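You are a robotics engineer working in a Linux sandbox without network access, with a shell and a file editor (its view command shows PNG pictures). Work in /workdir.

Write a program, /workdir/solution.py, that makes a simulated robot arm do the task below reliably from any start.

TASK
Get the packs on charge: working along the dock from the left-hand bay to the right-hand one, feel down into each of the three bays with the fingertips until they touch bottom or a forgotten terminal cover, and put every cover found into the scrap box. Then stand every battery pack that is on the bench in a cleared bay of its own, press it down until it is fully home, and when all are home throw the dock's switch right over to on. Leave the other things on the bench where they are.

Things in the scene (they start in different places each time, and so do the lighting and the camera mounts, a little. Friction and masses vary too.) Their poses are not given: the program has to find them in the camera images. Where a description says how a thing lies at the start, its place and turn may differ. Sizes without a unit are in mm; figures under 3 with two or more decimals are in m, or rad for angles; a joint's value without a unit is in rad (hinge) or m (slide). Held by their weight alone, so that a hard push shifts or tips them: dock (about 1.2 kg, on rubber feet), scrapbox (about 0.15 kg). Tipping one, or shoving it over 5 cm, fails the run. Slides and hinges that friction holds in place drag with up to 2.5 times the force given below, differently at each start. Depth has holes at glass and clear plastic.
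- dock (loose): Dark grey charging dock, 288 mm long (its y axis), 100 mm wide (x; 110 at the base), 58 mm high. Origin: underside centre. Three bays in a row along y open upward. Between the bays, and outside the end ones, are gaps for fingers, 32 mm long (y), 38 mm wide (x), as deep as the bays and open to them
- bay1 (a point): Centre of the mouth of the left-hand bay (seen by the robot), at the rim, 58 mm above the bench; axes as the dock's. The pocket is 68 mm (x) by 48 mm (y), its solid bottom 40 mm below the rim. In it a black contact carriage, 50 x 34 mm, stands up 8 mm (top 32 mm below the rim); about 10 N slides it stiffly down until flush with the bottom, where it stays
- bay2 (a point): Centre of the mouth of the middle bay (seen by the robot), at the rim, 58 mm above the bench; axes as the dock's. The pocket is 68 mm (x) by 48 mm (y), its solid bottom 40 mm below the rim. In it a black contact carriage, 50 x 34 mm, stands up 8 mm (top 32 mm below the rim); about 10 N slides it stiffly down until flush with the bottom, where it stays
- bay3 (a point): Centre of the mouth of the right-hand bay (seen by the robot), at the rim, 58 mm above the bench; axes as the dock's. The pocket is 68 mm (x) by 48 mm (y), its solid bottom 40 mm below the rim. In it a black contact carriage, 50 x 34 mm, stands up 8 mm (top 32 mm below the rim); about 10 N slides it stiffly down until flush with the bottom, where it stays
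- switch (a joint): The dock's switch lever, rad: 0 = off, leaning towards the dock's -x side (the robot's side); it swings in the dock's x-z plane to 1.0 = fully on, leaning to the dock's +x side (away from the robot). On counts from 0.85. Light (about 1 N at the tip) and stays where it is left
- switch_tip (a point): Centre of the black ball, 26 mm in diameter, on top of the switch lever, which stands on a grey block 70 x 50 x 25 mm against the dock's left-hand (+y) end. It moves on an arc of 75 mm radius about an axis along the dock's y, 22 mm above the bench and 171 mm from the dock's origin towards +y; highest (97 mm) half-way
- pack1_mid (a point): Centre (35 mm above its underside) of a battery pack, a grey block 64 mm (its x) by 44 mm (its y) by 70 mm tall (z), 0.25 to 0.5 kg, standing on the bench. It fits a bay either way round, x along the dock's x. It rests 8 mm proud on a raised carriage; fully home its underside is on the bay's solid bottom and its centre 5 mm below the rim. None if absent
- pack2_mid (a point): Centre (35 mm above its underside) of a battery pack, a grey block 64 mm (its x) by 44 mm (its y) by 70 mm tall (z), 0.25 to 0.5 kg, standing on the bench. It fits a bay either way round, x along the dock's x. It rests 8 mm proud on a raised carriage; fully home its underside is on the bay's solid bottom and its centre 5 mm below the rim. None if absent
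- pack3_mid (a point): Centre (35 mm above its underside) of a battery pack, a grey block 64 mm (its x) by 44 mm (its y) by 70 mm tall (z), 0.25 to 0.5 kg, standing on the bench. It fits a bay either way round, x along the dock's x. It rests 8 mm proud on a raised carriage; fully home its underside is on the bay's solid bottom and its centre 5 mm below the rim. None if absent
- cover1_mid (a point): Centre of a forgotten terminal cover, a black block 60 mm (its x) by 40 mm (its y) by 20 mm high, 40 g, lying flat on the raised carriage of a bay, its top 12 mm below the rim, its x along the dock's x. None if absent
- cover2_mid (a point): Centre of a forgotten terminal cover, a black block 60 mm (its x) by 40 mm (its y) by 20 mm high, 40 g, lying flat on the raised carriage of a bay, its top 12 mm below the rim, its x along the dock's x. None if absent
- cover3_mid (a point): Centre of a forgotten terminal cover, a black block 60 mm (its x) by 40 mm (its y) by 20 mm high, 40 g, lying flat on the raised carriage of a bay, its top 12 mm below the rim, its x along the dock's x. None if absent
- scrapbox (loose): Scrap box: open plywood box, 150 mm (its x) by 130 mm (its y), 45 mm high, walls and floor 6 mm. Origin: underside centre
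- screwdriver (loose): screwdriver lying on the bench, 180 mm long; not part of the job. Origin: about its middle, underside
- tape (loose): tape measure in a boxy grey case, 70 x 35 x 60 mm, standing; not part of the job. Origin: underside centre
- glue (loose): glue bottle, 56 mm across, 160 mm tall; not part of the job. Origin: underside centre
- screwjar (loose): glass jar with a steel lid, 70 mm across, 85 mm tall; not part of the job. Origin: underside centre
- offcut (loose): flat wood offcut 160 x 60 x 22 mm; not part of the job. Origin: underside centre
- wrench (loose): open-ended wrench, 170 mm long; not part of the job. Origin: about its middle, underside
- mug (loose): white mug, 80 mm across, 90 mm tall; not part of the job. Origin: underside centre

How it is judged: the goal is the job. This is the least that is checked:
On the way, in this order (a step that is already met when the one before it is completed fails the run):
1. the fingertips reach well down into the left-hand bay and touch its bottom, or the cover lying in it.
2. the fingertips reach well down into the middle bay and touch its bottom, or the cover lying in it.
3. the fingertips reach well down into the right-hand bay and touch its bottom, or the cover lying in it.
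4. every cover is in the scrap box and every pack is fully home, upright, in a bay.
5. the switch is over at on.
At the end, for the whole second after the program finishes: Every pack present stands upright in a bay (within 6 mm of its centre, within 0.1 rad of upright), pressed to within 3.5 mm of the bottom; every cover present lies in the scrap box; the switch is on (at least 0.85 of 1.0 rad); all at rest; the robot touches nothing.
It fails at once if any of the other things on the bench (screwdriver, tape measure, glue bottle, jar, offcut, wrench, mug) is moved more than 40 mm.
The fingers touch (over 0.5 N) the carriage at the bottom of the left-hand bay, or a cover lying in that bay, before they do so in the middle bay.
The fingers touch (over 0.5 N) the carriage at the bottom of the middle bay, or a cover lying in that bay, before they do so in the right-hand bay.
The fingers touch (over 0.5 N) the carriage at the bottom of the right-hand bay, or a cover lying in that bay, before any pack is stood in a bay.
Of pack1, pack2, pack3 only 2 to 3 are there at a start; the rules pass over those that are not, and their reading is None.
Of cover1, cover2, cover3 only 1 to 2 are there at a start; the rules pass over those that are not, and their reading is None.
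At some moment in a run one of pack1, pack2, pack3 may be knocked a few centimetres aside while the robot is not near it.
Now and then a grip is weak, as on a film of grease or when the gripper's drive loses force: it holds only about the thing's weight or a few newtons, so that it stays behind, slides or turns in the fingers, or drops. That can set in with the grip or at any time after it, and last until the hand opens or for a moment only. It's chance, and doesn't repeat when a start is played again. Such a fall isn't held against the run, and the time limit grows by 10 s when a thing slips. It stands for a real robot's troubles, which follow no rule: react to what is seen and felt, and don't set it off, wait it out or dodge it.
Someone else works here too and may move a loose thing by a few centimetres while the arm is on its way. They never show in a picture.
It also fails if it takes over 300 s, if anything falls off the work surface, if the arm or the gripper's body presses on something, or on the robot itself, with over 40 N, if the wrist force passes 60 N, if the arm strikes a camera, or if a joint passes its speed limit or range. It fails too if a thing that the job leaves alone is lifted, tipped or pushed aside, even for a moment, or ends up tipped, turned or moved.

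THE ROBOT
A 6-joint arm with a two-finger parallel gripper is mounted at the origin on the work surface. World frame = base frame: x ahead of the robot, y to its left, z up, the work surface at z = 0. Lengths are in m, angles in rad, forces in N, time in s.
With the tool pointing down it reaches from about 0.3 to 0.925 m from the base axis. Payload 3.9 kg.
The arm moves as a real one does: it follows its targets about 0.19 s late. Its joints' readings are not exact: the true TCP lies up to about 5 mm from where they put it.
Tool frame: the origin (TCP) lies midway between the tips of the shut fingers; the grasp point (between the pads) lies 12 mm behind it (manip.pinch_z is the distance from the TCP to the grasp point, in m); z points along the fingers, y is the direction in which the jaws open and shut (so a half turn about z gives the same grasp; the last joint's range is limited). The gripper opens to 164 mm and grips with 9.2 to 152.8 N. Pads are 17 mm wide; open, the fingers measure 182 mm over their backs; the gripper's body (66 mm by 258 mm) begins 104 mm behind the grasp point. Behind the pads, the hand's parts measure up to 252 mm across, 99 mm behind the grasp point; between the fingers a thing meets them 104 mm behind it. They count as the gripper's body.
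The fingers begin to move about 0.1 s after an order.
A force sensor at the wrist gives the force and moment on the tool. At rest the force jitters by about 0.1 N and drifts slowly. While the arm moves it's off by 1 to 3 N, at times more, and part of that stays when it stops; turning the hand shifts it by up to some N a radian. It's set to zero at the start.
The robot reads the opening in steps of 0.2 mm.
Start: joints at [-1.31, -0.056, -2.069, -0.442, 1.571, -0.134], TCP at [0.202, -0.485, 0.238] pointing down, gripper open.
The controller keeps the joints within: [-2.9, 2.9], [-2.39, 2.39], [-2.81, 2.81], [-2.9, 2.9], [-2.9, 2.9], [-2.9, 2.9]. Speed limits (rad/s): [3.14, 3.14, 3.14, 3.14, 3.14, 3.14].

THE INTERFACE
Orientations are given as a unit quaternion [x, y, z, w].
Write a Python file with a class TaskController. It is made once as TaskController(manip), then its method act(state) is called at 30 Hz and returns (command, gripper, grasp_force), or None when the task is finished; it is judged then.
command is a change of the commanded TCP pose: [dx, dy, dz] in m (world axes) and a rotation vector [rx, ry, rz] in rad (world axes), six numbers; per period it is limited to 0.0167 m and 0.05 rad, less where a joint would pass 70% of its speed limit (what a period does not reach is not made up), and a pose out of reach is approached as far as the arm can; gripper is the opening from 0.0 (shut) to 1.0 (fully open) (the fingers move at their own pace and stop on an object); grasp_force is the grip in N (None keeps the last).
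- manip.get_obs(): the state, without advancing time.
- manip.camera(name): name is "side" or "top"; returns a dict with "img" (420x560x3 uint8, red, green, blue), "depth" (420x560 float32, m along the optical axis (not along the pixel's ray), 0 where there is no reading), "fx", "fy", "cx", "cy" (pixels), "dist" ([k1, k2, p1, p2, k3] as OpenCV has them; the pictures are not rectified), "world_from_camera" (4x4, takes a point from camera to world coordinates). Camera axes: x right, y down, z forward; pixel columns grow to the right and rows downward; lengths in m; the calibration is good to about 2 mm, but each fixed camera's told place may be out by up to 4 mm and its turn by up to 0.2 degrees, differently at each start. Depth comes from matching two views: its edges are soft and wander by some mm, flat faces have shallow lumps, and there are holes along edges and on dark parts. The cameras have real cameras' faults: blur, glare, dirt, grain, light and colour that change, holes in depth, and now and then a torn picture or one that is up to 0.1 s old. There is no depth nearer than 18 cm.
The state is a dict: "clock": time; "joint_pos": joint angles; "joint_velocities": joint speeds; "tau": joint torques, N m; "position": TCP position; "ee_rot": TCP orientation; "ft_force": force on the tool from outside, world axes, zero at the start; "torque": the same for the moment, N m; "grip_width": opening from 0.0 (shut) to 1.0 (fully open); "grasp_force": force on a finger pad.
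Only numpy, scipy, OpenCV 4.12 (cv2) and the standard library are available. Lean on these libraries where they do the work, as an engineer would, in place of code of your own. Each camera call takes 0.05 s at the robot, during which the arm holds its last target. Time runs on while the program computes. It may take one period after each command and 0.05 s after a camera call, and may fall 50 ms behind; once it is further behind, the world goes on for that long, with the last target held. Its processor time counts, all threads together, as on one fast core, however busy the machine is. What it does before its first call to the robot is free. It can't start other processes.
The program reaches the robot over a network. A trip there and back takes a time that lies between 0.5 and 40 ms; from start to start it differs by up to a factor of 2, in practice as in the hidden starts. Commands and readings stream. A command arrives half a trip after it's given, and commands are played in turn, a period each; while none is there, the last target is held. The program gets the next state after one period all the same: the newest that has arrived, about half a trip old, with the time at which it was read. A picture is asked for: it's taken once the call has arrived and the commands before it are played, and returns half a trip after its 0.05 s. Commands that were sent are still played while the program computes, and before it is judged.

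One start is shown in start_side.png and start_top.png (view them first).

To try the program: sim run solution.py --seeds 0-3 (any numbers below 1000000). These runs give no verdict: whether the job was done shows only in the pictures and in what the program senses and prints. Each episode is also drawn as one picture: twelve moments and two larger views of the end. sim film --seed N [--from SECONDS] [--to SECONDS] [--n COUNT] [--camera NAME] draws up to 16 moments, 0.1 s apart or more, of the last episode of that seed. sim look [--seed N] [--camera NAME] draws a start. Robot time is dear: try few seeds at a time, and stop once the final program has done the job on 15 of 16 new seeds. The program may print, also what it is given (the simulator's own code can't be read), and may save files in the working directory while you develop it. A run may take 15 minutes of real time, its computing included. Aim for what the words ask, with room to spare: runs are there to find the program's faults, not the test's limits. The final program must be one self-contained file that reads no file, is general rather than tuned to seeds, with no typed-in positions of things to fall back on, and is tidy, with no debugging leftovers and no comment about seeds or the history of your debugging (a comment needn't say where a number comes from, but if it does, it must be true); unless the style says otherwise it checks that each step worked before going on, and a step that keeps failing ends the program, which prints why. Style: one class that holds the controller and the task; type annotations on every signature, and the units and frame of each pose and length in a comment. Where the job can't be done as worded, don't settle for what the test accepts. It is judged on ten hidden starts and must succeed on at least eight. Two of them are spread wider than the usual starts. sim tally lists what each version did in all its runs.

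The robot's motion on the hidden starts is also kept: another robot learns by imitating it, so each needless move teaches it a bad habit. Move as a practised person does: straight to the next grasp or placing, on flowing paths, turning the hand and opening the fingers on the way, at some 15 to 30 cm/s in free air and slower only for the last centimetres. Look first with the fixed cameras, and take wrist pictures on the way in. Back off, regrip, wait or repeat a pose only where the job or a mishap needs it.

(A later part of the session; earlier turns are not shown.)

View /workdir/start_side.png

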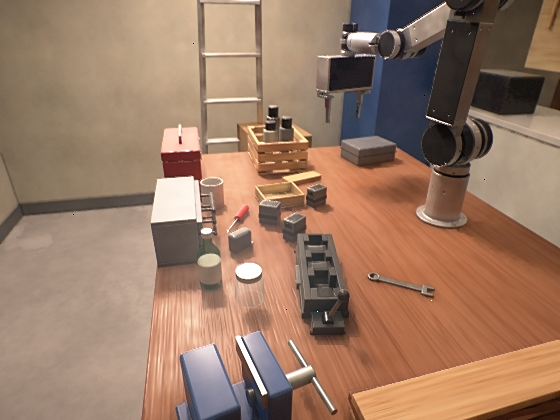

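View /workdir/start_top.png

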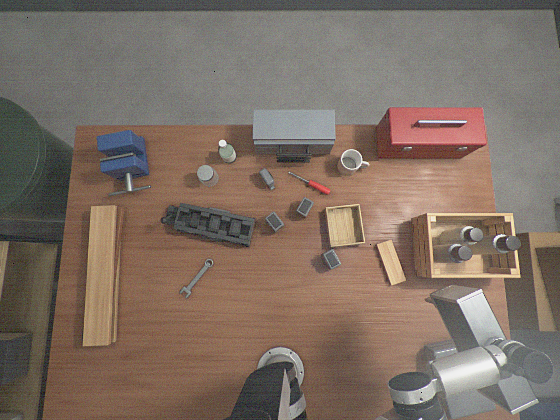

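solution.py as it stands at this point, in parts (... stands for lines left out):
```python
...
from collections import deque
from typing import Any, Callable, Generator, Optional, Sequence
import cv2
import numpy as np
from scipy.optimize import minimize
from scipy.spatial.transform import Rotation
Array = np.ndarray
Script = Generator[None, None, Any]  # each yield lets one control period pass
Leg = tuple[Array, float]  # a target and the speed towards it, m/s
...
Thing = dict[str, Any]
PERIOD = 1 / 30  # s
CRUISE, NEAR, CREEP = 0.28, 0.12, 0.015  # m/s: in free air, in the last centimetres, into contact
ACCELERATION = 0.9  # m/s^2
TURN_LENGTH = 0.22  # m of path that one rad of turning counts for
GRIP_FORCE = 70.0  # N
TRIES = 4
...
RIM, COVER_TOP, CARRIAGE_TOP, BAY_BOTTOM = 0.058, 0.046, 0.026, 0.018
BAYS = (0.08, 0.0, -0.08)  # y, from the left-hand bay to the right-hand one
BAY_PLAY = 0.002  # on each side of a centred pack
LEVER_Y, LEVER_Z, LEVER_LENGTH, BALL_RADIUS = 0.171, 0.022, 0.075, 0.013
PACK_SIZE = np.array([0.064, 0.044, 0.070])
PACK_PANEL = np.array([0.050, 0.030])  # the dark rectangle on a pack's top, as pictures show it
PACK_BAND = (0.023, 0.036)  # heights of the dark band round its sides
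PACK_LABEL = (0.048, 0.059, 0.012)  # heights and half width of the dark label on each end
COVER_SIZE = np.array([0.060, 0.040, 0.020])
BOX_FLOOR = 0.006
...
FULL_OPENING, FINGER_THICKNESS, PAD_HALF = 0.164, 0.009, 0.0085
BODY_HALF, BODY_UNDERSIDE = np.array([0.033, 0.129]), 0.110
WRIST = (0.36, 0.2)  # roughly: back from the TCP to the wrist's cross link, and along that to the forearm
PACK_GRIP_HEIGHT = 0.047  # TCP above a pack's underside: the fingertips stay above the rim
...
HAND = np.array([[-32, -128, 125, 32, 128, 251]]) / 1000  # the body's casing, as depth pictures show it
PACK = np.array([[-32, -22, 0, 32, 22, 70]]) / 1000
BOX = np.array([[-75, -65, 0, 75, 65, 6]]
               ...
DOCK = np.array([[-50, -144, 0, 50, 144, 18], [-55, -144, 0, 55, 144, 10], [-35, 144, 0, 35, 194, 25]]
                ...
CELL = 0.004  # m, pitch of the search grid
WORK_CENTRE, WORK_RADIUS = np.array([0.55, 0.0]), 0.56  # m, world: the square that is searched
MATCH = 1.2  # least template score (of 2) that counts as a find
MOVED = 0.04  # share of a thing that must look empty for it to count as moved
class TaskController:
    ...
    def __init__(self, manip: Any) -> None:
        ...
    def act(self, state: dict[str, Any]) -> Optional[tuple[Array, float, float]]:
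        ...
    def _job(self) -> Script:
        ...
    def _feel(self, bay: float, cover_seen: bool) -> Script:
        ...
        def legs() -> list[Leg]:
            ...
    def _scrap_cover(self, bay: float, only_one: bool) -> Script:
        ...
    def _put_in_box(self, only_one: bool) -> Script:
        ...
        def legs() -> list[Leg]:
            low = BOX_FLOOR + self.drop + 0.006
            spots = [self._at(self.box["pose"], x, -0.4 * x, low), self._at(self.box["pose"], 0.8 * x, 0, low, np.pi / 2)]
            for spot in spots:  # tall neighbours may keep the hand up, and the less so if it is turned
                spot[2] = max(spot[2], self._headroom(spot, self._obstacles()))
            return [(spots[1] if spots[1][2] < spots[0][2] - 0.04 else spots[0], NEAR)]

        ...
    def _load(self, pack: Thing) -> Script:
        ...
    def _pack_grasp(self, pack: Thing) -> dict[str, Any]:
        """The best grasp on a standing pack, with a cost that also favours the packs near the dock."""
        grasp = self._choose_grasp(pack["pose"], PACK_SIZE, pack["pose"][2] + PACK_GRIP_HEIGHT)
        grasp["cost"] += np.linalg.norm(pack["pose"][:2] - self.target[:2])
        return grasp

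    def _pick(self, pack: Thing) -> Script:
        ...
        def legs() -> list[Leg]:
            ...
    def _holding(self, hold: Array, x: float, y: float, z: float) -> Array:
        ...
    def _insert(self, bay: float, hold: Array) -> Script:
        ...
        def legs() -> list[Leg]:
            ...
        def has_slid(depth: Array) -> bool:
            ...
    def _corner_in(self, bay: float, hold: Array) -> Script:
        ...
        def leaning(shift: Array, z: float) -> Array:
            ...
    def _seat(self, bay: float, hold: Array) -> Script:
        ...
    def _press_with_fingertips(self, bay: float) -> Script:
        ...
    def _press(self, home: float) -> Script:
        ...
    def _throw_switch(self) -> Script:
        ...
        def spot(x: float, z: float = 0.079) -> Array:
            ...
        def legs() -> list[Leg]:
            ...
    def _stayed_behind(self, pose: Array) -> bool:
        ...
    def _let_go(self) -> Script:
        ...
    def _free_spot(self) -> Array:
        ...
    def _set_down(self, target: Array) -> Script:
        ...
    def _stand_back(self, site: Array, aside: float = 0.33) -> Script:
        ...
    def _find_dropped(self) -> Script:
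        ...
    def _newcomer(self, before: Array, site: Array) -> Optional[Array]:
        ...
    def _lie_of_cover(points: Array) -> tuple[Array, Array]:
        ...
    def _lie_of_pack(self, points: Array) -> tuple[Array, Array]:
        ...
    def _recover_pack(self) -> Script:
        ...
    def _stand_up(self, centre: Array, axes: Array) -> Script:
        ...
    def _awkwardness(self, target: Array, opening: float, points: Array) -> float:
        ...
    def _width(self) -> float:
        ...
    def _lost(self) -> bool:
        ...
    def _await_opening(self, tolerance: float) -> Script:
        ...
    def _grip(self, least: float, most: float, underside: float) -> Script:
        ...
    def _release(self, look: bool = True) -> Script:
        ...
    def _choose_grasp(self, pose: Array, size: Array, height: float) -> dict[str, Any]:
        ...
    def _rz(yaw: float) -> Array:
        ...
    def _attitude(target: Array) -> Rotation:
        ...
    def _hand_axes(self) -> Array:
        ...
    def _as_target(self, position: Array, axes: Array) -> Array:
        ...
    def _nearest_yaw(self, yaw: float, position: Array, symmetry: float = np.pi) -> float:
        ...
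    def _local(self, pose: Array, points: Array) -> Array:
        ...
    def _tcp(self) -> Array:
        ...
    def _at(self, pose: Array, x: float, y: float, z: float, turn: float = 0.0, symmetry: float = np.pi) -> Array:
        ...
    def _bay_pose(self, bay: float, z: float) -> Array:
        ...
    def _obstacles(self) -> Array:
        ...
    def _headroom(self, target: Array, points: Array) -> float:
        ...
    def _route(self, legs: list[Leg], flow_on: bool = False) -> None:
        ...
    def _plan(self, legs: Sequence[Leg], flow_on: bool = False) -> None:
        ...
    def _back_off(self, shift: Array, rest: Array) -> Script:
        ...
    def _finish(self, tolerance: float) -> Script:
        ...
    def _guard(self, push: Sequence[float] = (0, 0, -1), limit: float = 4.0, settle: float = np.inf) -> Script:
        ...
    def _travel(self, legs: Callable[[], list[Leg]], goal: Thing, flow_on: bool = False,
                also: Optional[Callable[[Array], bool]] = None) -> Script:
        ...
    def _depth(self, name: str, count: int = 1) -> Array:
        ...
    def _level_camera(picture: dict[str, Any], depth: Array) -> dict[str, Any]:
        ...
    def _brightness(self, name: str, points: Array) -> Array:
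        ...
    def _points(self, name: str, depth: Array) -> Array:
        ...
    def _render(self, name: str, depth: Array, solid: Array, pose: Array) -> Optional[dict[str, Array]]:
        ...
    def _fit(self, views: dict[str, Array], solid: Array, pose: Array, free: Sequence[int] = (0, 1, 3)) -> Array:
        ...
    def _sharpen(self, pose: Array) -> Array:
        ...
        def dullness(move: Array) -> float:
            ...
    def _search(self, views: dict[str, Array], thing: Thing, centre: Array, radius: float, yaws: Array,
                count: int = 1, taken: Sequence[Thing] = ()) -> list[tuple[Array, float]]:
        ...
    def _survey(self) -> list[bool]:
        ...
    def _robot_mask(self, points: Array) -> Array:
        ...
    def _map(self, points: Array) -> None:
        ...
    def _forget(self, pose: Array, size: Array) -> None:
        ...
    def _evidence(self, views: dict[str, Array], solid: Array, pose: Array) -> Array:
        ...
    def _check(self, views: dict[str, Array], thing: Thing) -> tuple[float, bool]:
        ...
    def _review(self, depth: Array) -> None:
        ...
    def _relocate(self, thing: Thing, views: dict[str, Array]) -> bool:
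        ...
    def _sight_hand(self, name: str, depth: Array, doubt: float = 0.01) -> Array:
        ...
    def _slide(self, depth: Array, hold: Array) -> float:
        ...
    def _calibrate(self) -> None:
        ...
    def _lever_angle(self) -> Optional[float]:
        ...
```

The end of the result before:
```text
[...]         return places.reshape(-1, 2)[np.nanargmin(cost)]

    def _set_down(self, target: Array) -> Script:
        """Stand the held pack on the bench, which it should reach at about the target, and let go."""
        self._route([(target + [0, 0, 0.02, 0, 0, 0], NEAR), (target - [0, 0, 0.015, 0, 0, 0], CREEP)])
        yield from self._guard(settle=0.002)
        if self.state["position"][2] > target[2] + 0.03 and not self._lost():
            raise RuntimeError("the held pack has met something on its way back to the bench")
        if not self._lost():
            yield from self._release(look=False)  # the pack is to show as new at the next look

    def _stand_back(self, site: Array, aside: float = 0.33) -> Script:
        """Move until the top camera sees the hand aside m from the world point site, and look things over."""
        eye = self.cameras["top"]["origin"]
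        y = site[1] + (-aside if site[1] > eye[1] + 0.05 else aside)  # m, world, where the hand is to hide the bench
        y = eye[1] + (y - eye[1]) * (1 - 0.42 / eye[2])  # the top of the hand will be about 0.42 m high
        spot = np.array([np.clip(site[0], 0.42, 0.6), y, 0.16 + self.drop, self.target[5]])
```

```bash
cd /workdir; sed -n 420,800p solution.py
```

```bash
cd /workdir; sed -n 800,1110p solution.py; cat ed.py
```

```text
        spot = np.array([np.clip(site[0], 0.42, 0.6), y, 0.16 + self.drop, self.target[5]])
        self._route([(self._at(spot, 0, 0, 0), CRUISE)])
        yield from self._finish(0.003)
        if np.linalg.norm(self.state["position"] - self.target[:3]) > 0.003:  # a move was beyond the arm's reach
            self.target = self._as_target(self.state["position"], self._hand_axes())
        self._review(self._depth("top", 3))

    def _find_dropped(self) -> Script:
        """Look for what has left the hand; return the world points that the top camera sees on it."""
        site, before = self._tcp(), self.scene.copy()
        yield from self._let_go()
        for aside in (0.33, 0.6):
            yield from self._stand_back(site, aside)
            blob = self._newcomer(before, site)
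            if blob is not None:
                points = self.scene[blob]
                edged = cv2.dilate(blob.astype(np.uint8), np.ones((5, 5))) > 0
                self.scene[edged] = before[edged]  # it is about to be taken away again
                return points
        raise RuntimeError("a thing has left the fingers and cannot be found")

    def _newcomer(self, before: Array, site: Array) -> Optional[Array]:
        """The pixels of an unknown thing near the world point site that the scene before did not have."""
        new = self.scene[..., 2] - before[..., 2] > 0.009
        known = [(thing["solid"], thing["pose"]) for thing in [self.dock, self.box] + self.packs]
        for solid, pose in known + [(PACK, self._bay_pose(bay, BAY_BOTTOM)) for bay in self.loaded]:
            near = self._local(pose, self.scene[new])[:, None]
            new[new] = ~np.any(np.all((near > solid[:, :3] - 0.004) & (near < solid[:, 3:] + 0.004), axis=2), axis=1)
        new = cv2.morphologyEx(new.astype(np.uint8), cv2.MORPH_OPEN, np.ones((3, 3)))
        count, labels = cv2.connectedComponents(new)
        best, best_score = None, 0.0
        for blob in (labels == label for label in range(1, count)):
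            distance = np.linalg.norm(self.scene[blob].mean(axis=0)[:2] - site[:2])
            score = blob.sum() / (0.1 + distance)
            if blob.sum() > 40 and distance < 0.3 and score > best_score:
                best, best_score = blob, score
        return best

    @staticmethod
    def _lie_of_cover(points: Array) -> tuple[Array, Array]:
        """A dropped cover's pose from world points on it, and its size (m) along that pose's axes."""
        top = np.percentile(points[:, 2], 70)
        centre, sides, degrees = cv2.minAreaRect(points[points[:, 2] > top - 0.011, :2].astype(np.float32))
        yaw = np.radians(degrees) + (sides[0] < sides[1]) * np.pi / 2
        size = min((np.r_[np.delete(COVER_SIZE, up), COVER_SIZE[up]] for up in range(3)),
                   key=lambda lie: np.abs(lie[:2] - sorted(sides)[::-1]).sum() + 2 * max(0.0, lie[2] - top))
        return np.r_[centre, max(top - size[2], 0.0), yaw], size

    def _lie_of_pack(self, points: Array) -> tuple[Array, Array]:
        """A dropped pack's centre (m, world) and axes, from the size and the markings of its upper face."""
        triples = points[np.random.default_rng(0).integers(len(points), size=(300, 3))].astype(float)
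        normals = np.cross(triples[:, 1] - triples[:, 0], triples[:, 2] - triples[:, 0])
        normals /= np.linalg.norm(normals, axis=1, keepdims=True) + 1e-12
        inliers = np.abs(normals @ points.T - np.sum(normals * triples[:, 0], axis=1, keepdims=True)) < 0.003
        face = points[inliers[np.argmax(inliers.sum(axis=1) * (np.abs(normals[:, 2]) > 0.6))]]
        middle = face.mean(axis=0)
        normal = np.linalg.svd(face - middle, full_matrices=False)[2][2]
        frame = Rotation.align_vectors([normal * np.sign(normal[2])], [[0, 0, 1]])[0].as_matrix()
        flat = (points - middle) @ frame
        centre, sides, degrees = cv2.minAreaRect(flat[flat[:, 2] > -0.006, :2].astype(np.float32))
        middle, frame = middle + frame[:, :2] @ centre, frame @ self._rz(np.radians(degrees))
        grid = np.stack(np.meshgrid(*[np.linspace(-0.45, 0.45, 16) * side for side in sides]), axis=-1).reshape(-1, 2)
        spots = middle + grid @ frame[:, :2].T
        grey = self._brightness("top", spots)
        options = []
        for turn in Rotation.create_group("O").as_matrix():
            extent, axes = np.abs(turn) @ PACK_SIZE, frame @ turn
            centre = middle - frame[:, 2] * extent[2] / 2
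            x, y, z = np.abs((spots - centre) @ axes + [0, 0, PACK_SIZE[2] / 2]).T
            if turn[2, 2] > 0.5:
                dark = (x < PACK_PANEL[0] / 2) & (y < PACK_PANEL[1] / 2)
            else:
                label = (z > PACK_LABEL[0]) & (z < PACK_LABEL[1]) & (y < PACK_LABEL[2])
                dark = (z > PACK_BAND[0]) & (z < PACK_BAND[1]) | label
            likeness = -np.corrcoef(dark, grey)[0, 1] if 0 < dark.sum() < len(dark) else 0.0
            sunk = max(0.0, extent[2] / 2 - centre[2] - 0.002)  # m into the bench
            options.append((likeness - np.abs(extent[:2] - sides).sum() / 0.04 - sunk / 0.006, centre, axes))
        return max(options, key=lambda option: option[0])[1:]

    def _recover_pack(self) -> Script:
        """Find the pack that has left the hand and stand it up if need be; return its pose."""
        for _ in range(TRIES):
            centre, axes = self._lie_of_pack((yield from self._find_dropped()))
            if axes[2, 2] > np.cos(0.14):
                underside = centre[2] - PACK_SIZE[2] / 2
                pose = np.r_[centre[:2], underside * (underside > 0.004), np.arctan2(axes[1, 0], axes[0, 0])]
                return self._sharpen(self._fit({"top": self._depth("top")}, PACK, pose))
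            if axes[2, 2] < -0.6:
                raise RuntimeError("a dropped pack has landed upside down")
            yield from self._stand_up(centre, axes)
        raise RuntimeError("a dropped pack cannot be stood up")

    def _stand_up(self, centre: Array, axes: Array) -> Script:
        """Grip a fallen pack with the hand leaning towards its top, turn it upright and set it down."""
        points, up, reach = self._obstacles(), axes[:, 2], PACK_GRIP_HEIGHT - PACK_SIZE[2] / 2
        options = []
        for index in (0, 1):
            jaws, opening = axes[:, index], PACK_SIZE[index] + 0.022
            if abs(jaws[2]) > 0.75:
                continue
            vertical = np.cross(jaws, np.cross([0, 0, 1], jaws))
            fall = np.arctan2(np.cross(vertical, up) @ jaws, vertical @ up)  # rad about the jaws' direction
            for share in (1.0, 0.5) if abs(fall) < 0.6 else (0.5, 0.4, 0.3, 0.6):
                back = Rotation.from_rotvec(jaws * fall * (share - 1)).apply(up)
                hand = np.column_stack([np.cross(jaws, back), jaws, back])
                target = self._as_target(centre + reach * up + self.bias, hand)
                options.append((self._awkwardness(target, opening, points), target, index, opening))
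        cost, grasp, index, opening = min(options, key=lambda option: option[0])
        if cost > 150:
            raise RuntimeError("a fallen pack lies where the hand cannot get at it")
        back = np.r_[self._attitude(grasp).apply([0, 0, 1]), 0, 0, 0]
        self.opening = opening
        self._route([(grasp + 0.08 * back + [0, 0, 0.03, 0, 0, 0], CRUISE), (grasp + 0.04 * back, NEAR), (grasp, 0.025)])
        blocked = yield from self._guard(push=-back[:3], settle=0.002)
        if blocked or not (yield from self._grip(PACK_SIZE[index] - 0.005, PACK_SIZE[index] + 0.005, centre[2] - 0.05)):
            return
        self._plan([(grasp + 0.04 * back, 0.06), (grasp + 0.04 * back + [0, 0, 0.06, 0, 0, 0], NEAR)])
        yield from self._finish(0.01)
        upright = (Rotation.align_vectors([[0, 0, 1]], [up])[0] * self._attitude(grasp)).as_matrix()
        place = np.r_[self._free_spot(), PACK_GRIP_HEIGHT] + self.bias
        hands = [self._rz(yaw) @ upright for yaw in np.arange(-12, 12) * np.pi / 12]
        targets = [target for hand in hands for target in [self._as_target(place, hand)]
                   if self._attitude(target).as_matrix()[:, 0] @ hand[:, 0] > 0]  # a half turn would lay the pack down
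        costs = [self._awkwardness(target, opening, points)
                 + self._awkwardness((target + self.target) / 2, opening, points[:0]) for target in targets]
        yield from self._set_down(targets[np.argmin(costs)])

    def _awkwardness(self, target: Array, opening: float, points: Array) -> float:
        """A cost for a leaning hand: world points inside it, a forearm too low, near or far, and much turning."""
        attitude = self._attitude(target)
        x, y, z = attitude.inv().apply(points + self.bias - target[:3]).T
        body = (np.abs(x) < BODY_HALF[0] + 0.01) & (np.abs(y) < BODY_HALF[1] + 0.01) & (z > BODY_UNDERSIDE - 0.01)
        fingers = (np.abs(x) < PAD_HALF + 0.003) & (np.abs(np.abs(y) - (opening + FINGER_THICKNESS) / 2) < 0.007) & (z > 0)
        back = attitude.apply([0, 0, 1])
        wrist = target[:3] + WRIST[0] * back
        radius = np.linalg.norm(wrist[:2])
        pitch = np.arctan2(back[:2] @ wrist[:2] / radius, back[2])  # away from the base
        forearm = np.array([radius - WRIST[1] * np.cos(pitch), wrist[2] + WRIST[1] * np.sin(pitch)])  # its end: r, z
        beyond = np.abs(forearm - np.clip(forearm, [0.15, 0.2], [0.65, 1.0])).sum()
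        return float(np.sum(body | fingers) + 5000 * beyond + 2 * np.linalg.norm(target[3:5])
                     + np.linalg.norm(target[3:] - self.target[3:]))

    # ------------------------------------------------------------------ fingers

    def _width(self) -> float:
        return self.state["grip_width"] * FULL_OPENING

    def _lost(self) -> bool:
        return self.held is not None and self._width() < self.held - 0.004

    def _await_opening(self, tolerance: float) -> Script:
        """Wait until the fingers are within tolerance m of the ordered opening, 1.5 s at most."""
        for _ in range(45):
            if abs(self._width() - self.opening) < tolerance:
                return
            yield

    def _grip(self, least: float, most: float, underside: float) -> Script:
        """Shut the fingers on a thing that stands underside m high; return whether its width is in range."""
        self.opening, self.next_opening = 0.0, None
        widths: deque[float] = deque(maxlen=3)
        for _ in range(45):
            widths.append(self._width())
            still = len(widths) == 3 and np.ptp(widths) < 0.0005 and self.state["grasp_force"] > 0.5
            if still or self._width() < least:
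                break
            yield
        if least < self._width() < most:
            self.held, self.drop = self._width(), self._tcp()[2] - underside
        return self.held is not None

    def _release(self, look: bool = True) -> Script:
        """Open the fingers off the held thing; with look, go over the bench while they move."""
        self.opening, self.held, self.drop = self.held + 0.012, None, 0.0
        yield
        if look:
            self._review(self._depth("top"))
        yield from self._await_opening(0.007)

    def _choose_grasp(self, pose: Array, size: Array, height: float) -> dict[str, Any]:
        """How to grip a block of this size (m) from above, the TCP height m above the bench."""
        points = self._obstacles()
        points = points[points[:, 2] > height - 0.004]
        points = points[np.any(np.abs(self._local(pose, points)[:, :2]) > size[:2] / 2 + 0.005, axis=1)]
        options = []
        for turn, width in ((0.0, size[1]), (np.pi / 2, size[0])):
            near = self._local(pose + [0, 0, 0, turn], points)
            in_dock = self._at(self.dock["pose"], 0, 0, BAY_BOTTOM + PACK_GRIP_HEIGHT, turn)
            cramped = size is PACK_SIZE and self._headroom(in_dock, points) > in_dock[2]
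            for slide in (0.0, 0.01, -0.01):  # m along the gripped faces
                beside = np.abs(near[np.abs(near[:, 0] - slide) < PAD_HALF + 0.006, 1])
                room = beside.min(initial=1.0) - width / 2 - FINGER_THICKNESS  # m free beside a finger
                target = self._at(pose + [0, 0, 0, turn], slide, 0, height - pose[2])
                cost = (0.3 * turn + 20 * abs(slide) + 150 * max(0.0, 0.016 - room)
                        + 10 * (cramped or self._headroom(target, points) > target[2]))
                options.append({"target": target, "turn": turn, "width": width, "room": room, "cost": cost,
                                "opening": width + 2 * np.clip(room / 2, 0.004, 0.015)})
        return min(options, key=lambda option: option["cost"])

    # ------------------------------------------------------------------ motion

    @staticmethod
    def _rz(yaw: float) -> Array:
        return np.array([[np.cos(yaw), -np.sin(yaw), 0], [np.sin(yaw), np.cos(yaw), 0], [0, 0, 1]])

    @staticmethod
    def _attitude(target: Array) -> Rotation:
        return Rotation.from_rotvec([target[3], target[4], 0]) * Rotation.from_rotvec([0, 0, target[5]])

    def _hand_axes(self) -> Array:
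        """The hand's axes as the arm reads them, z pointing back from the fingertips."""
        return Rotation.from_quat(self.state["ee_rot"]).as_matrix() * [1, -1, -1]

    def _as_target(self, position: Array, axes: Array) -> Array:
        """The target with the TCP at the position (m, base frame) and the hand along the axes, or half turned."""
        lean = Rotation.align_vectors([axes[:, 2]], [[0, 0, 1]])[0]
        x, y, _ = lean.inv().apply(axes[:, 0])
        yaw = np.arctan2(y, x) if self.target is None else self._nearest_yaw(np.arctan2(y, x), position)
        return np.r_[position, lean.as_rotvec()[:2], yaw]

    def _nearest_yaw(self, yaw: float, position: Array, symmetry: float = np.pi) -> float:
        """Of the hand's equivalent yaws at the position, the one that takes the least turning."""
        yaws = yaw + symmetry * np.arange(-5, 6)
        yaws = yaws[np.abs(yaws - np.arctan2(position[1], position[0])) < 2.4]  # the last joint's range
        return yaws[np.argmin(np.abs(yaws - self.target[5]))]

    def _local(self, pose: Array, points: Array) -> Array:
        """World points in the frame of the pose."""
        return (points - pose[:3]) @ self._rz(pose[3])

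    def _tcp(self) -> Array:
        """The TCP's position in the world frame as the cameras see it."""
        return self.state["position"] - self.bias

    def _at(self, pose: Array, x: float, y: float, z: float, turn: float = 0.0, symmetry: float = np.pi) -> Array:
        """The target at (x, y, z) in the pose's frame, turned from it by turn, give or take symmetry."""
        position = pose[:3] + self._rz(pose[3]) @ [x, y, z] + self.bias
        return np.r_[position, 0.0, 0.0, self._nearest_yaw(pose[3] + turn, position, symmetry)]

    def _bay_pose(self, bay: float, z: float) -> Array:
        """The pose of a thing that stands z m above the bench in the bay at dock-frame y = bay."""
        dock = self.dock["pose"]
        return np.r_[dock[:3] + self._rz(dock[3]) @ [0, bay, z], dock[3]]

    def _obstacles(self) -> Array:
        """World points on whatever stands on the bench, with the loaded packs and the lever."""
        points = self.scene[self.scene[..., 2] > 0.015]
        outline = np.array([[x, y, 0.0] for x in (-0.032, 0, 0.032) for y in (-0.022, 0.022)])
        extra = [outline + [0, bay, CARRIAGE_TOP + PACK_SIZE[2]] for bay in self.loaded]
        extra.append([[-0.036, LEVER_Y, 0.102]])
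        pose = self.dock["pose"]
        return np.vstack([points, np.vstack(extra) @ self._rz(pose[3]).T + pose[:3]])

    def _headroom(self, target: Array, points: Array) -> float:
        """The lowest target height at which the gripper's body clears the world points."""
        points = points[points[:, 2] > BODY_UNDERSIDE - 0.01]
        near = np.abs(self._local(target[[0, 1, 2, 5]], points + self.bias)[:, :2])
        under = points[np.all(near < BODY_HALF + 0.012, axis=1), 2]
        return under.max(initial=0.0) + 0.008 - BODY_UNDERSIDE + self.bias[2]

    def _route(self, legs: list[Leg], flow_on: bool = False) -> None:
        """Plan up, across and down into the legs, so that the hand and its load clear everything."""
        start, end = self.target, legs[0][0]
        points = self._obstacles()
        line = end[:2] - start[:2]
        along = np.clip((points[:, :2] - start[:2]) @ line / (line @ line + 1e-9), 0, 1)
        aside = np.linalg.norm(points[:, :2] - start[:2] - along[:, None] * line, axis=1)
        clear = points[aside < (0.06 if self.held or self._width() > 0.01 else 0.035), 2].max(initial=0.03)
        clear += self.drop + 0.006 + self.bias[2]
        points = points[aside < 0.16]
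        clear = max(clear, end[2], *(self._headroom(start + s * (end - start), points) for s in np.linspace(0, 1, 14)))
        arch = min(0.03, 0.2 * np.linalg.norm(line))
        way = [(np.r_[end[:2], clear + arch, end[3:]], CRUISE), (np.r_[end[:2], clear, end[3:]], CRUISE)]
        if start[2] < clear:
            way = [(np.r_[start[:2], z, start[3:]], CRUISE) for z in (clear, clear + arch)] + way
        self.free_height = clear - 0.01
        self._plan(way + legs, flow_on)

    def _plan(self, legs: Sequence[Leg], flow_on: bool = False) -> None:
        """Replace the path by one through the legs, with rounded corners and bounded acceleration.

        With flow_on it ends at speed, for the next move to take up.
        """
        scale = np.array([1, 1, 1, TURN_LENGTH, TURN_LENGTH, TURN_LENGTH])
        knots, limits = [self.target * scale], []
        for target, speed in legs:
            if np.linalg.norm(target * scale - knots[-1]) > 2e-4:
                knots.append(target * scale)
                limits.append(speed)
        self.path.clear()
        if not limits:
            return
        spans = np.diff(knots, axis=0)
        lengths = np.linalg.norm(spans, axis=1)
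        units = spans / lengths[:, None]
        bends = np.r_[False, np.sum(units[:-1] * units[1:], axis=1) < 0.999, False]
        cuts = np.minimum(lengths / np.maximum(1, bends[:-1] * 1 + bends[1:]), 0.09)
        cuts = np.where(np.array(limits) < CRUISE, np.minimum(cuts, 0.012), cuts)  # slow legs are in tight places
        t = np.linspace(0, 1, 40)[:, None]
        pieces, caps = [], []
        for i, limit in enumerate(limits):
            first, last = knots[i] + bends[i] * cuts[i] * units[i], knots[i + 1] - bends[i + 1] * cuts[i] * units[i]
            pieces.append(first + t * (last - first))
            caps.append(np.full(len(t), limit))
            if bends[i + 1]:
                onward = knots[i + 1] + cuts[i + 1] * units[i + 1]
                pieces.append((1 - t) ** 2 * last + 2 * t * (1 - t) * knots[i + 1] + t ** 2 * onward)
                caps.append(np.linspace(limit, limits[i + 1], len(t)))
        points, speeds = np.vstack(pieces), np.concatenate(caps)
        distinct = np.r_[True, np.linalg.norm(np.diff(points, axis=0), axis=1) > 1e-7]
        points, speeds = points[distinct], speeds[distinct]
        gaps = np.linalg.norm(np.diff(points, axis=0), axis=1)
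        distance = np.r_[0, np.cumsum(gaps)]
        curvature = np.linalg.norm(np.diff(np.diff(points, axis=0) / gaps[:, None], axis=0), axis=1) / gaps[1:]
        speeds[1:-1] = np.minimum(speeds[1:-1], np.sqrt(1.5 * ACCELERATION / (curvature + 1e-6)))
        speeds[0] = np.clip(self.step * scale @ units[0] / PERIOD, 0, speeds[0])
        speeds[-1] *= flow_on
        ramp = 2 * ACCELERATION * distance
        squares = np.minimum.accumulate(speeds ** 2 - ramp) + ramp
        squares = np.minimum.accumulate((squares + ramp)[::-1])[::-1] - ramp
        speeds = np.sqrt(np.maximum(squares, 1e-6))
        times = np.r_[0, np.cumsum(2 * gaps / (speeds[1:] + speeds[:-1]))]
        ticks = np.arange(PERIOD, times[-1] + PERIOD, PERIOD)
        self.path.extend(np.column_stack([np.interp(ticks, times, axis) for axis in points.T]) / scale)

    def _back_off(self, shift: Array, rest: Array) -> Script:
        """Come off a contact at once by a world shift (m); rest is the wrist force without the contact."""
        self.contact = self._tcp()
        self.path.clear()
        self.path.append(np.r_[self.state["position"] + shift, self.target[3:]])
        self.forces.extend([rest] * self.forces.maxlen)
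        self.deaf_until = self.state["clock"] + 0.3
        while self.path:
            yield
        self.step[:] = 0

    def _finish(self, tolerance: float) -> Script:
        """Play the path, and wait (1 s at most) until the arm is within tolerance m of its end."""
        while self.path:
            yield
        for _ in range(30):
            if np.linalg.norm(self.state["position"] - self.target[:3]) < tolerance:
                return
            yield

    def _guard(self, push: Sequence[float] = (0, 0, -1), limit: float = 4.0, settle: float = np.inf) -> Script:
        """Play the path, until the arm is within settle m of its end; return whether it is cut short.

        It is cut short when something resists the world direction push with limit N, or the load is lost.
        """
        waited = 0
        while self.path or (waited < 30 and np.linalg.norm(self.state["position"] - self.target[:3]) > settle):
            waited += not self.path
            rest = np.median(list(self.forces)[:-4], axis=0)
            change = self.forces[-1] - rest
            fast = np.linalg.norm(self.state["position"] - self.target[:3]) > 0.012  # the sensor is noisier then
            if self._lost():
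                self.path.clear()
                return True
            if -change @ push > limit + 3.0 * fast or np.linalg.norm(change) > limit + 10.0:
                yield from self._back_off(-0.002 * np.asarray(push), rest)
                return True
            yield
        return False

    def _travel(self, legs: Callable[[], list[Leg]], goal: Thing, flow_on: bool = False,
                also: Optional[Callable[[Array], bool]] = None) -> Script:
        """Set off for the legs, and return as the way down begins.

        A side picture on the way in re-aims them if the goal has moved, or if also(depth) says so.
        """
        goal["in_sight"] = True
        for _ in range(TRIES):
            way = legs()
            self._route(way, flow_on)
            end = way[0][0][:2]
            if goal is self.dock and np.linalg.norm(end - self.target[:2]) < 0.1:
                return
            while np.linalg.norm(end - self.target[:2]) > 0.03 and not self._lost():
                yield
            if self._lost():
```

```text
            if self._lost():
                return
            depth = self._depth("side")
            seen, moved = self._check({"side": depth}, goal)
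            if not moved:
                goal["in_sight"] = seen > 0.3 or goal["solid"] is not PACK
                if not goal["in_sight"] or (also is not None and also(depth)):
                    self._route(legs(), flow_on)
                return
            self.path.clear()
            yield
            views = {name: self._depth(name, 2) for name in ("top", "side")}
            if self._check(views, goal)[1] and not self._relocate(goal, views):
                yield from self._stand_back(goal["pose"])
        raise RuntimeError("a thing is not where it was and cannot be found again")

    # ------------------------------------------------------------------ vision

    def _depth(self, name: str, count: int = 1) -> Array:
        """The median of count depth pictures, m; NaN where there is no reading. Keeps their grey image."""
        pictures = [self.manip.camera(name) for _ in range(count)]
        stack = np.sort([picture["depth"] for picture in pictures], axis=0)
        middle = np.minimum((count + (stack == 0).sum(axis=0)) // 2, count - 1)
        depth = np.take_along_axis(stack, middle[None], axis=0)[0]
        depth[depth == 0] = np.nan
        if name not in self.cameras:
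            self.cameras[name] = self._level_camera(pictures[0], depth)
        self.cameras[name]["grey"] = np.mean([cv2.cvtColor(picture["img"], cv2.COLOR_RGB2GRAY) for picture in pictures],
                                             axis=0, dtype=np.float32)
        return depth

    @staticmethod
    def _level_camera(picture: dict[str, Any], depth: Array) -> dict[str, Any]:
        """A camera's model, its tilt and height put right so that it sees the bench at z = 0."""
        matrix = np.array([[picture["fx"], 0, picture["cx"]], [0, picture["fy"], picture["cy"]], [0, 0, 1]])
        pixels = np.indices(depth.shape, dtype=np.float32)[::-1].reshape(2, -1).T
        flat = cv2.undistortPoints(pixels[:, None].copy(), matrix, picture["dist"]).reshape(*depth.shape, 2)
        rays = np.dstack([flat, np.ones(depth.shape)])
        turn, origin = picture["world_from_camera"][:3, :3], picture["world_from_camera"][:3, 3].copy()
        bench = (rays * depth[..., None])[::3, ::3].reshape(-1, 3) @ turn.T + origin
        bench = bench[np.all(np.abs(bench - [0.5, 0, 0]) < [0.35, 0.6, 0.015], axis=1)]
        for tolerance in (0.007, 0.004, 0.004):
            terms = np.c_[bench[:, :2], np.ones(len(bench))]
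            plane = np.linalg.lstsq(terms, bench[:, 2], rcond=None)[0]
            bench = bench[np.abs(terms @ plane - bench[:, 2]) < tolerance]
        level = Rotation.from_rotvec([-plane[1], plane[0], 0]).as_matrix()
        origin[2] = -np.mean((bench - origin) @ level[2])
        turn = level @ turn
        return {"matrix": matrix, "dist": picture["dist"], "turn": turn, "origin": origin,
                "rays": (rays @ turn.T).astype(np.float32)}

    def _brightness(self, name: str, points: Array) -> Array:
        """The grey value at each of the world points in the camera's last picture."""
        camera = self.cameras[name]
        pixels, _ = cv2.projectPoints((points - camera["origin"]) @ camera["turn"], np.zeros(3), np.zeros(3),
                                      camera["matrix"], camera["dist"])
        return cv2.remap(camera["grey"], pixels.astype(np.float32), None, cv2.INTER_CUBIC).ravel()

    def _points(self, name: str, depth: Array) -> Array:
        """The world point of each pixel."""
        return self.cameras[name]["rays"] * depth[..., None] + self.cameras[name]["origin"].astype(np.float32)

    def _render(self, name: str, depth: Array, solid: Array, pose: Array) -> Optional[dict[str, Array]]:
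        """Ray-cast the solid in a window of the picture and blur it as the camera does; None if out of view."""
        camera = self.cameras[name]
        bounds = np.stack([solid[:, :3].min(axis=0), solid[:, 3:].max(axis=0)], axis=1)
        corners = np.stack(np.meshgrid(*bounds), axis=-1).reshape(-1, 3) @ self._rz(pose[3]).T + pose[:3]
        image = (corners - camera["origin"]) @ camera["turn"] @ camera["matrix"].T
        image = image[:, :2] / image[:, 2:]
        (u0, v0), (u1, v1) = np.maximum([image.min(axis=0) - 5, image.max(axis=0) + 7], 0).astype(int)
        rays, seen = camera["rays"][v0:v1, u0:u1], depth[v0:v1, u0:u1]
        if min(seen.shape) < 8:
            return None
        fine = cv2.resize(rays, None, fx=2, fy=2)
        inverse = 1 / (self._rz(-pose[3]).astype(np.float32) @ fine.reshape(-1, 3).T + np.float32(1e-9))
        nearest = np.full(inverse.shape[1], np.inf, np.float32)
        for block in (solid.reshape(-1, 2, 3) - self._local(pose, camera["origin"])).astype(np.float32):
            low, high = block[0, :, None] * inverse, block[1, :, None] * inverse
            entry, leave = np.minimum(low, high).max(axis=0), np.maximum(low, high).min(axis=0)
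            np.minimum(nearest, entry, out=nearest, where=entry < leave)
        nearest = nearest.reshape(fine.shape[:2])
        hit = np.isfinite(nearest)
        behind = cv2.dilate(np.nan_to_num(seen), np.ones((9, 9)))
        behind = np.clip(behind, cv2.erode(np.where(hit, nearest, 9)[::2, ::2], np.ones((9, 9))), 2.0)
        model = np.where(hit, nearest, cv2.resize(behind, None, fx=2, fy=2))
        model, cover = (cv2.GaussianBlur(cv2.resize(layer, seen.shape[::-1], interpolation=cv2.INTER_AREA), (0, 0), 0.9)
                        for layer in (model, hit.astype(np.float32)))
        return {"model": model, "cover": cover, "seen": np.minimum(seen, 2.0), "rays": rays}

    def _fit(self, views: dict[str, Array], solid: Array, pose: Array, free: Sequence[int] = (0, 1, 3)) -> Array:
        """Refine the free parts of a pose by robust Gauss-Newton steps on the depth pictures."""
        pose, free = pose.copy(), list(free)
        for _ in range(12):
            normal, pull = np.diag([1e4, 1e4, 1e4, 10.0]), np.zeros(4)
            for name, depth in views.items():
                view = self._render(name, depth, solid, pose)
                if view is None:
                    continue
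                camera = self.cameras[name]
                use = (view["cover"] > 0.05) & np.isfinite(view["seen"])
                slope = np.stack(np.gradient(view["model"])[::-1], axis=-1)[use]  # m a pixel
                rays, distance = view["rays"][use], cv2.erode(view["model"], np.ones((5, 5)))[use]
                # Change of each pixel's depth for a world shift of the surface that it shows.
                across = slope * np.diag(camera["matrix"])[:2] / distance[:, None]
                along = view["cover"][use] + np.sum(across * (rays @ camera["turn"])[:, :2], axis=1)
                shift = np.c_[-across, along] @ camera["turn"].T
                lever = rays * distance[:, None] + camera["origin"] - pose[:3]
                jacobian = np.c_[shift, lever[:, 0] * shift[:, 1] - lever[:, 1] * shift[:, 0]]
                error = (view["seen"] - view["model"])[use]
                variance = 0.004 ** 2 + 0.6 ** 2 * np.sum(slope ** 2, axis=1)  # depth noise and wandering edges
                weight = 1 / variance / (1 + error ** 2 / variance / 4) ** 2
                normal += jacobian.T @ (jacobian * weight[:, None])
                pull += jacobian.T @ (weight * error)
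            change = np.linalg.solve(normal[np.ix_(free, free)], pull[free])
            pose[free] += change
            if np.abs(change[:2]).max() < 1.5e-4:
                break
        return pose

    def _sharpen(self, pose: Array) -> Array:
        """Refine a standing pack's pose on the panel on its top, whose edges are truer than those in depth."""
        run = np.linspace(-0.9, 0.9, 12)
        outline = np.array([point for s in (-1, 1) for t in run for point in ((s, t), (t, s))])
        outward = np.trunc(outline) * 0.002
        spots = np.vstack([outline * PACK_PANEL / 2 + side * outward for side in (1, -1)])
        spots = np.c_[spots, np.full(len(spots), PACK_SIZE[2])]
        steps = np.array([[0.001, 0, 0, 0], [0, 0.001, 0, 0], [0, 0, 0, 0.04]])

        def dullness(move: Array) -> float:
            trial = pose + move @ steps
            light, dark = self._brightness("top", spots @ self._rz(trial[3]).T + trial[:3]).reshape(2, -1)
            return float(np.mean(dark - light))

        best = minimize(dullness, np.zeros(3), method="Nelder-Mead",
                        options={"initial_simplex": np.vstack([np.eye(3), -np.ones(3)]), "xatol": 0.1, "fatol": 0.1})
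        return pose + best.x @ steps if np.abs(best.x).max() < 4.5 else pose

    def _search(self, views: dict[str, Array], thing: Thing, centre: Array, radius: float, yaws: Array,
                count: int = 1, taken: Sequence[Thing] = ()) -> list[tuple[Array, float]]:
        """Match the outline of the thing's top around a world point; return the best (pose, score) pairs."""
        half = int(radius / CELL)
        grid = np.array([[CELL, 0, centre[0] - half * CELL], [0, CELL, centre[1] - half * CELL], [0, 0, thing["level"]]])
        evidence = np.zeros((2 * half + 1, 2 * half + 1), np.float32)  # + a surface at that level, - free space
        for name, depth in views.items():
            camera = self.cameras[name]
            warp = camera["matrix"] @ camera["turn"].T @ (grid - np.outer(camera["origin"], [0, 0, 1]))
            height = camera["rays"][..., 2] * depth + np.float32(camera["origin"][2] - thing["level"])
            height = cv2.warpPerspective(height, warp, evidence.shape, borderValue=np.nan,
                                         flags=cv2.INTER_NEAREST | cv2.WARP_INVERSE_MAP)
            vote = (np.abs(height) < thing["band"]).astype(np.float32) - (height < -thing["band"] - 0.008)
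            evidence = np.where(evidence == 0, vote, evidence)
        top = thing["solid"][thing["solid"][:, 5] == thing["solid"][:, 5].max()]
        span = int(np.hypot(*top[:, 3:5].max(axis=0)) / CELL) + 4
        cells = np.stack(np.meshgrid(*[np.arange(-span, span + 1) * CELL] * 2), axis=-1)
        scores = []
        for yaw in yaws:
            x, y = np.moveaxis(cells @ self._rz(yaw)[:2, :2], -1, 0)
            outside = np.min([np.maximum.reduce([b[0] - x, x - b[3], b[1] - y, y - b[4]]) for b in top], axis=0)
            inner, ring = outside < 0, (outside > 0.005) & (outside < 0.014)
            kernel = (inner / inner.sum() - ring / ring.sum()).astype(np.float32)
            scores.append(cv2.filter2D(evidence, -1, kernel, borderType=cv2.BORDER_CONSTANT))
        score, best_yaw = np.max(scores, axis=0), np.argmax(scores, axis=0)
        places = np.stack(np.meshgrid(*[np.arange(-half, half + 1) * CELL] * 2), axis=-1) + centre[:2]
        found, known = [], [other["pose"] for other in taken]
        for _ in range(count):
            for pose in known:
                score[np.linalg.norm(places - pose[:2], axis=-1) < 0.036] = -1
            cell = np.unravel_index(score.argmax(), score.shape)
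            known = [np.r_[places[cell], 0.0, yaws[best_yaw[cell]]]]
            found.append((known[0], score[cell]))
        return found

    def _survey(self) -> list[bool]:
        """Find the dock, the box and the packs; return for each bay whether it seems to hold a cover."""
        half_turn = np.arange(-15, 15) * np.pi / 30
        self.dock = {"solid": DOCK, "level": RIM, "band": 0.007, "slack": 0.003}
        self.box = {"solid": BOX, "level": 0.038, "band": 0.013, "slack": 0.008}  # thin walls look lower
        pack = {"solid": PACK, "level": PACK_SIZE[2], "band": 0.005, "slack": 0.006}
        for _ in range(TRIES):
            top = {"top": self._depth("top", 3)}
            finds = []
            for thing, count in ((self.dock, 1), (self.box, 1), (pack, 3)):
                found = self._search(top, thing, WORK_CENTRE, WORK_RADIUS, half_turn, count)
                finds.append([self._fit(top, thing["solid"], pose) for pose, score in found if score > MATCH])
            if finds[0] and finds[1] and len(finds[2]) >= 2:
                break
        else:
            raise RuntimeError("the dock, the scrap box and at least two packs are not all in view")
        self.dock["pose"], self.box["pose"] = finds[0][0], finds[1][0]
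        self.packs = [dict(pack, pose=self._sharpen(pose)) for pose in finds[2]]
        points = self._points("top", top["top"])
        self.scene = np.full_like(points, np.nan)
        self._map(points)

        inside = self._local(self.dock["pose"], points.reshape(-1, 3))
        covers = [bool(np.median(inside[(np.abs(inside[:, 0]) < 0.018) & (np.abs(inside[:, 1] - bay) < 0.01), 2])
                       > (COVER_TOP + CARRIAGE_TOP) / 2) for bay in BAYS]
        contents = [[-0.030, bay - 0.020, 0, 0.030, bay + 0.020, COVER_TOP] if cover else
                    [-0.025, bay - 0.017, 0, 0.025, bay + 0.017, CARRIAGE_TOP] for bay, cover in zip(BAYS, covers)]
        solid = np.vstack([DOCK, contents])
        self.dock["pose"] = self._fit(top, solid, self.dock["pose"])
        from_side = self._fit({"side": self._depth("side", 2)}, solid, self.dock["pose"])
        mismatch = (self.dock["pose"] - from_side)[:2]
        self.cameras["side"]["origin"][:2] += mismatch
        self.bias[:2] = -mismatch / 2  # until the hand is seen, trust both cameras alike
        self.dock["pose"][3] = (self.dock["pose"][3] + from_side[3]) / 2
        return covers

    def _robot_mask(self, points: Array) -> Array:
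        """The top-camera pixels, given as world points, that show the robot or lie along its edges."""
        x, y, z = np.moveaxis(points, -1, 0)
        tcp = self._tcp()
        heading = tcp[:2] / np.linalg.norm(tcp[:2])
        arm = (z > 0.2) & (np.abs(x * heading[1] - y * heading[0]) < 0.2) & (x * heading[0] + y * heading[1] < np.linalg.norm(tcp[:2]) + 0.15)
        cos, sin = np.cos(self.target[5]), np.sin(self.target[5])
        dx, dy = x - np.float32(tcp[0]), y - np.float32(tcp[1])
        hand = (np.abs(dx * cos + dy * sin) < 0.05) & (np.abs(dy * cos - dx * sin) < 0.15) & (z > tcp[2] - 0.05)
        return cv2.dilate((arm | hand).astype(np.uint8), np.ones((9, 9))) > 0

    def _map(self, points: Array) -> None:
        """Enter the top camera's world points in the scene, where the robot does not hide it."""
        fresh = np.isfinite(points[..., 2]) & ~self._robot_mask(points)
        np.copyto(self.scene, points, where=fresh[..., None])

    def _forget(self, pose: Array, size: Array) -> None:
        """Take a block of this size (m), which has left its place, out of the scene."""
        near = np.abs(self._local(pose, self.scene.reshape(-1, 3))[:, :2])
        self.scene.reshape(-1, 3)[np.all(near < size[:2] / 2 + 0.007, axis=1), 2] = pose[2]

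    def _evidence(self, views: dict[str, Array], solid: Array, pose: Array) -> Array:
        """The largest shares of the solid that a picture shows to be there, and to be empty space."""
        shares = [(0.0, 0.0)]
        for name, depth in views.items():
            view = self._render(name, depth, solid, pose)
            if view is not None and view["cover"].max() > 0.9:
                there = np.abs(view["seen"] - view["model"]) < 0.01
                empty = view["seen"] > cv2.dilate(view["model"], np.ones((3, 3))) + 0.01
                shares.append([np.mean(mask[view["cover"] > 0.9]) for mask in (there, empty)])
        return np.max(shares, axis=0)

    def _check(self, views: dict[str, Array], thing: Thing) -> tuple[float, bool]:
        """The share of the thing that is seen in its place, and whether it has been moved."""
        seen, missing = self._evidence(views, thing["solid"], thing["pose"])
        if missing > MOVED or seen < 0.1:
            return seen, bool(missing > MOVED)
        pose = self._fit(views, thing["solid"], thing["pose"])  # a small shift uncovers little
        shifted = np.linalg.norm(pose[:2] - thing["pose"][:2]) > thing["slack"]
        return seen, bool(shifted and self._evidence(views, thing["solid"], pose)[0] > max(seen, 0.5))

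    def _review(self, depth: Array) -> None:
        """Bring the things' poses and the scene up to date with a depth picture from the top camera."""
        for thing in [self.dock, self.box] + self.packs:
            if self._check({"top": depth}, thing)[1]:
                views = {name: self._depth(name) for name in ("top", "side")}  # one picture may be torn
                depth = views["top"]
                if self._check(views, thing)[1]:
                    self._relocate(thing, views)
        self._map(self._points("top", depth))

    def _relocate(self, thing: Thing, views: dict[str, Array]) -> bool:
        """Find again a thing that is not where it was; return whether it is found."""
        old, solid = thing["pose"], thing["solid"]
        radius = 0.1 + np.abs(solid[:, :2]).max()
        yaws = old[3] + (np.arange(-12, 12) * np.pi / 24 if solid is PACK else np.arange(-6, 7) * 0.08)
        others = [pack for pack in self.packs if pack is not thing and solid is PACK]
        (pose, _), = self._search(views, thing, old, radius, yaws, taken=others)
        from_top = self._evidence({"top": views["top"]}, solid, pose)[0] > 0.6
        if from_top:
            views = {"top": views["top"]}  # the truer of the two where it has a clear view
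        pose = self._fit(views, solid, pose)
        seen, missing = self._evidence(views, solid, pose)
        if seen < 0.45 or missing > MOVED:
            return False
        if solid is PACK:
            self._forget(old, PACK_SIZE)
            pose = self._sharpen(pose) if from_top else pose
        thing["pose"] = pose
        return True

    def _sight_hand(self, name: str, depth: Array, doubt: float = 0.01) -> Array:
        """The hand's pose in a camera's picture; as the arm reads it, if the two differ by over doubt m."""
        axes = self._hand_axes()
        guess = np.r_[self._tcp(), np.arctan2(axes[1, 0], axes[0, 0])]
        pose = self._fit({name: depth}, HAND, guess, free=(0, 1, 2, 3))
        return pose if np.linalg.norm(pose[:2] - guess[:2]) < doubt else guess

    def _slide(self, depth: Array, hold: Array) -> float:
        """How far (m) the held pack has slid down in the fingers, from a side picture; 0 if hardly at all."""
        views, hand = {"side": depth}, self._sight_hand("side", depth, doubt=0.04)
        pose = np.r_[hand[:3] + self._rz(hand[3]) @ hold[:3], hand[3] + hold[3]]
        trials = [pose - [0, 0, slide, 0] for slide in np.arange(0, 0.021, 0.004)]
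        best = max(trials, key=lambda trial: self._evidence(views, PACK, trial) @ [1, -3])
        best = self._fit(views, PACK, best, free=(0, 1, 2))
        slide = pose[2] - best[2] - 0.002  # a held pack looks about 2 mm lower than it is
        return slide if 0.0025 < slide < 0.025 and self._evidence(views, PACK, best)[0] > 0.5 else 0.0

    def _calibrate(self) -> None:
        """Measure how far the arm's reading is from what the cameras see, with the hand in a bay."""
        views = {name: self._depth(name) for name in ("top", "side")}
        self.sightings.append(np.array([self.state["position"][:2] - self._sight_hand(name, depth)[:2]
                                        for name, depth in views.items()]))
        self.bias[:2] = np.average(np.mean(self.sightings, axis=0), axis=0, weights=(0.4, 0.6))
        self._review(views["top"])

    def _lever_angle(self) -> Optional[float]:
        """The switch's angle, rad, from the side camera's view of its ball; None if that is not seen."""
        points = self._local(self.dock["pose"], self._points("side", self._depth("side")).reshape(-1, 3))
        x, y, z = (points - [0, LEVER_Y, LEVER_Z]).T
        ball = (np.hypot(np.hypot(x, z) - LEVER_LENGTH, y) < BALL_RADIUS + 0.003) & (z > 0.05)
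        return 0.5 + float(np.median(np.arctan2(x[ball], z[ball]))) if ball.sum() > 25 else None
import re
def sub(a,b,n=1):
    s=open('solution.py').read(); assert s.count(a)>=1,a; assert n!=1 or s.count(a)==1,('multi',a); open('solution.py','w').write(s.replace(a,b))
def method(name,text):
    s=open('solution.py').read()
    m=re.search(r'(    @staticmethod\n)?    def %s\(.*?(?=\n    def |\n    @staticmethod|\n    # -----|\Z)'%name,s,re.S); assert m,name
    open('solution.py','w').write(s[:m.start()]+(text.strip('\n')+'\n' if text else '')+s[m.end()+(0 if text else 1):])
```

```bash
cd /workdir; cat > e.py <<'EOF'
from ed import *
sub('''            spots = [self._at(self.box["pose"], x, -0.4 * x, low), self._at(self.box["pose"], 0.8 * x, 0, low, np.pi / 2)]
''','''            spots = [self._at(self.box["pose"], x, -0.4 * x, low),
                     self._at(self.box["pose"], 0.8 * x, 0, low, np.pi / 2)]
''')
sub('''        self._route([(grasp + 0.08 * back + [0, 0, 0.03, 0, 0, 0], CRUISE), (grasp + 0.04 * back, NEAR), (grasp, 0.025)])
''','''        self._route([(grasp + 0.08 * back + [0, 0, 0.03, 0, 0, 0], CRUISE),
                     (grasp + 0.04 * back, NEAR), (grasp, 0.025)])
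''')
sub('''        fingers = (np.abs(x) < PAD_HALF + 0.003) & (np.abs(np.abs(y) - (opening + FINGER_THICKNESS) / 2) < 0.007) & (z > 0)
''','''        off_finger = np.abs(np.abs(y) - (opening + FINGER_THICKNESS) / 2)
        fingers = (np.abs(x) < PAD_HALF + 0.003) & (off_finger < 0.007) & (z > 0)
''')
sub('''        grid = np.array([[CELL, 0, centre[0] - half * CELL], [0, CELL, centre[1] - half * CELL], [0, 0, thing["level"]]])
''','''        x0, y0 = centre[:2] - half * CELL
        grid = np.array([[CELL, 0, x0], [0, CELL, y0], [0, 0, thing["level"]]])
''')
sub('''        arm = (z > 0.2) & (np.abs(x * heading[1] - y * heading[0]) < 0.2) & (x * heading[0] + y * heading[1] < np.linalg.norm(tcp[:2]) + 0.15)
''','''        along, aside = x * heading[0] + y * heading[1], x * heading[1] - y * heading[0]
        arm = (z > 0.2) & (np.abs(aside) < 0.2) & (along < np.linalg.norm(tcp[:2]) + 0.15)
''')
sub("favours the packs near the dock","favours the packs near the hand")
EOF
python e.py; python -m pyflakes solution.py 2>/dev/null; awk 'length>120' solution.py; cp solution.py v17.py; sim run solution.py --seeds 100-107
```

```text
seed 100: ran (46.39 s, 0.47 s of it while the program computed)
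  peaks (forces smoothed over 0.04 s; joint_speed as a share of its limit): {'wrist_N': 25.05, 'joint_speed': 0.41}; upsets: ['pack3 knocked at 9.2 s']
  printed:
    Done: covers scrapped, packs home, switch on.
seed 101: ran (33.37 s, 0.55 s of it while the program computed)
  peaks (forces smoothed over 0.04 s; joint_speed as a share of its limit): {'wrist_N': 20.3, 'joint_speed': 0.25}
  printed:
    Done: covers scrapped, packs home, switch on.
seed 102: ran (40.78 s, 0.55 s of it while the program computed)
  peaks (forces smoothed over 0.04 s; joint_speed as a share of its limit): {'wrist_N': 25.78, 'joint_speed': 0.39}; upsets: ['pack1 was moved 26 mm at 2.5 s', 'pack2 knocked at 11.6 s']
  printed:
    Done: covers scrapped, packs home, switch on.
seed 103: ran (33.52 s, 0.5 s of it while the program computed)
  peaks (forces smoothed over 0.04 s; joint_speed as a share of its limit): {'wrist_N': 25.89, 'joint_speed': 0.31}; upsets: ['pack2 was moved 18 mm at 1.9 s', 'pack3 knocked at 25.0 s']
  printed:
    Done: covers scrapped, packs home, switch on.
seed 104: ran (51.18 s, 0.57 s of it while the program computed)
  peaks (forces smoothed over 0.04 s; joint_speed as a share of its limit): {'wrist_N': 24.16, 'joint_speed': 0.34}; upsets: ['pack1 knocked at 32.1 s']
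  printed:
    Done: covers scrapped, packs home, switch on.
seed 105: ran (39.6 s, 0.46 s of it while the program computed)
  peaks (forces smoothed over 0.04 s; joint_speed as a share of its limit): {'wrist_N': 25.2, 'joint_speed': 0.33}; upsets: ['pack1 was moved 29 mm at 2.1 s', 'pack2 knocked at 35.4 s']
  printed:
    Done: covers scrapped, packs home, switch on.
seed 106: ran (43.45 s, 0.52 s of it while the program computed)
  peaks (forces smoothed over 0.04 s; joint_speed as a share of its limit): {'wrist_N': 25.07, 'joint_speed': 0.29}
  printed:
    Done: covers scrapped, packs home, switch on.
seed 107: ran (43.35 s, 0.5 s of it while the program computed)
  peaks (forces smoothed over 0.04 s; joint_speed as a share of its limit): {'wrist_N': 21.79, 'joint_speed': 0.32}
  printed:
    Done: covers scrapped, packs home, switch on.
seed 100 drawn, picture: /workdir/pics/film_89_100.png
seed 101 drawn, picture: /workdir/pics/film_89_101.png
seed 102 drawn, picture: /workdir/pics/film_89_102.png
seed 103 drawn, picture: /workdir/pics/film_89_103.png
seed 104 drawn, picture: /workdir/pics/film_89_104.png
seed 105 drawn, picture: /workdir/pics/film_89_105.png
seed 106 drawn, picture: /workdir/pics/film_89_106.png
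seed 107 drawn, picture: /workdir/pics/film_89_107.png
8 run
```

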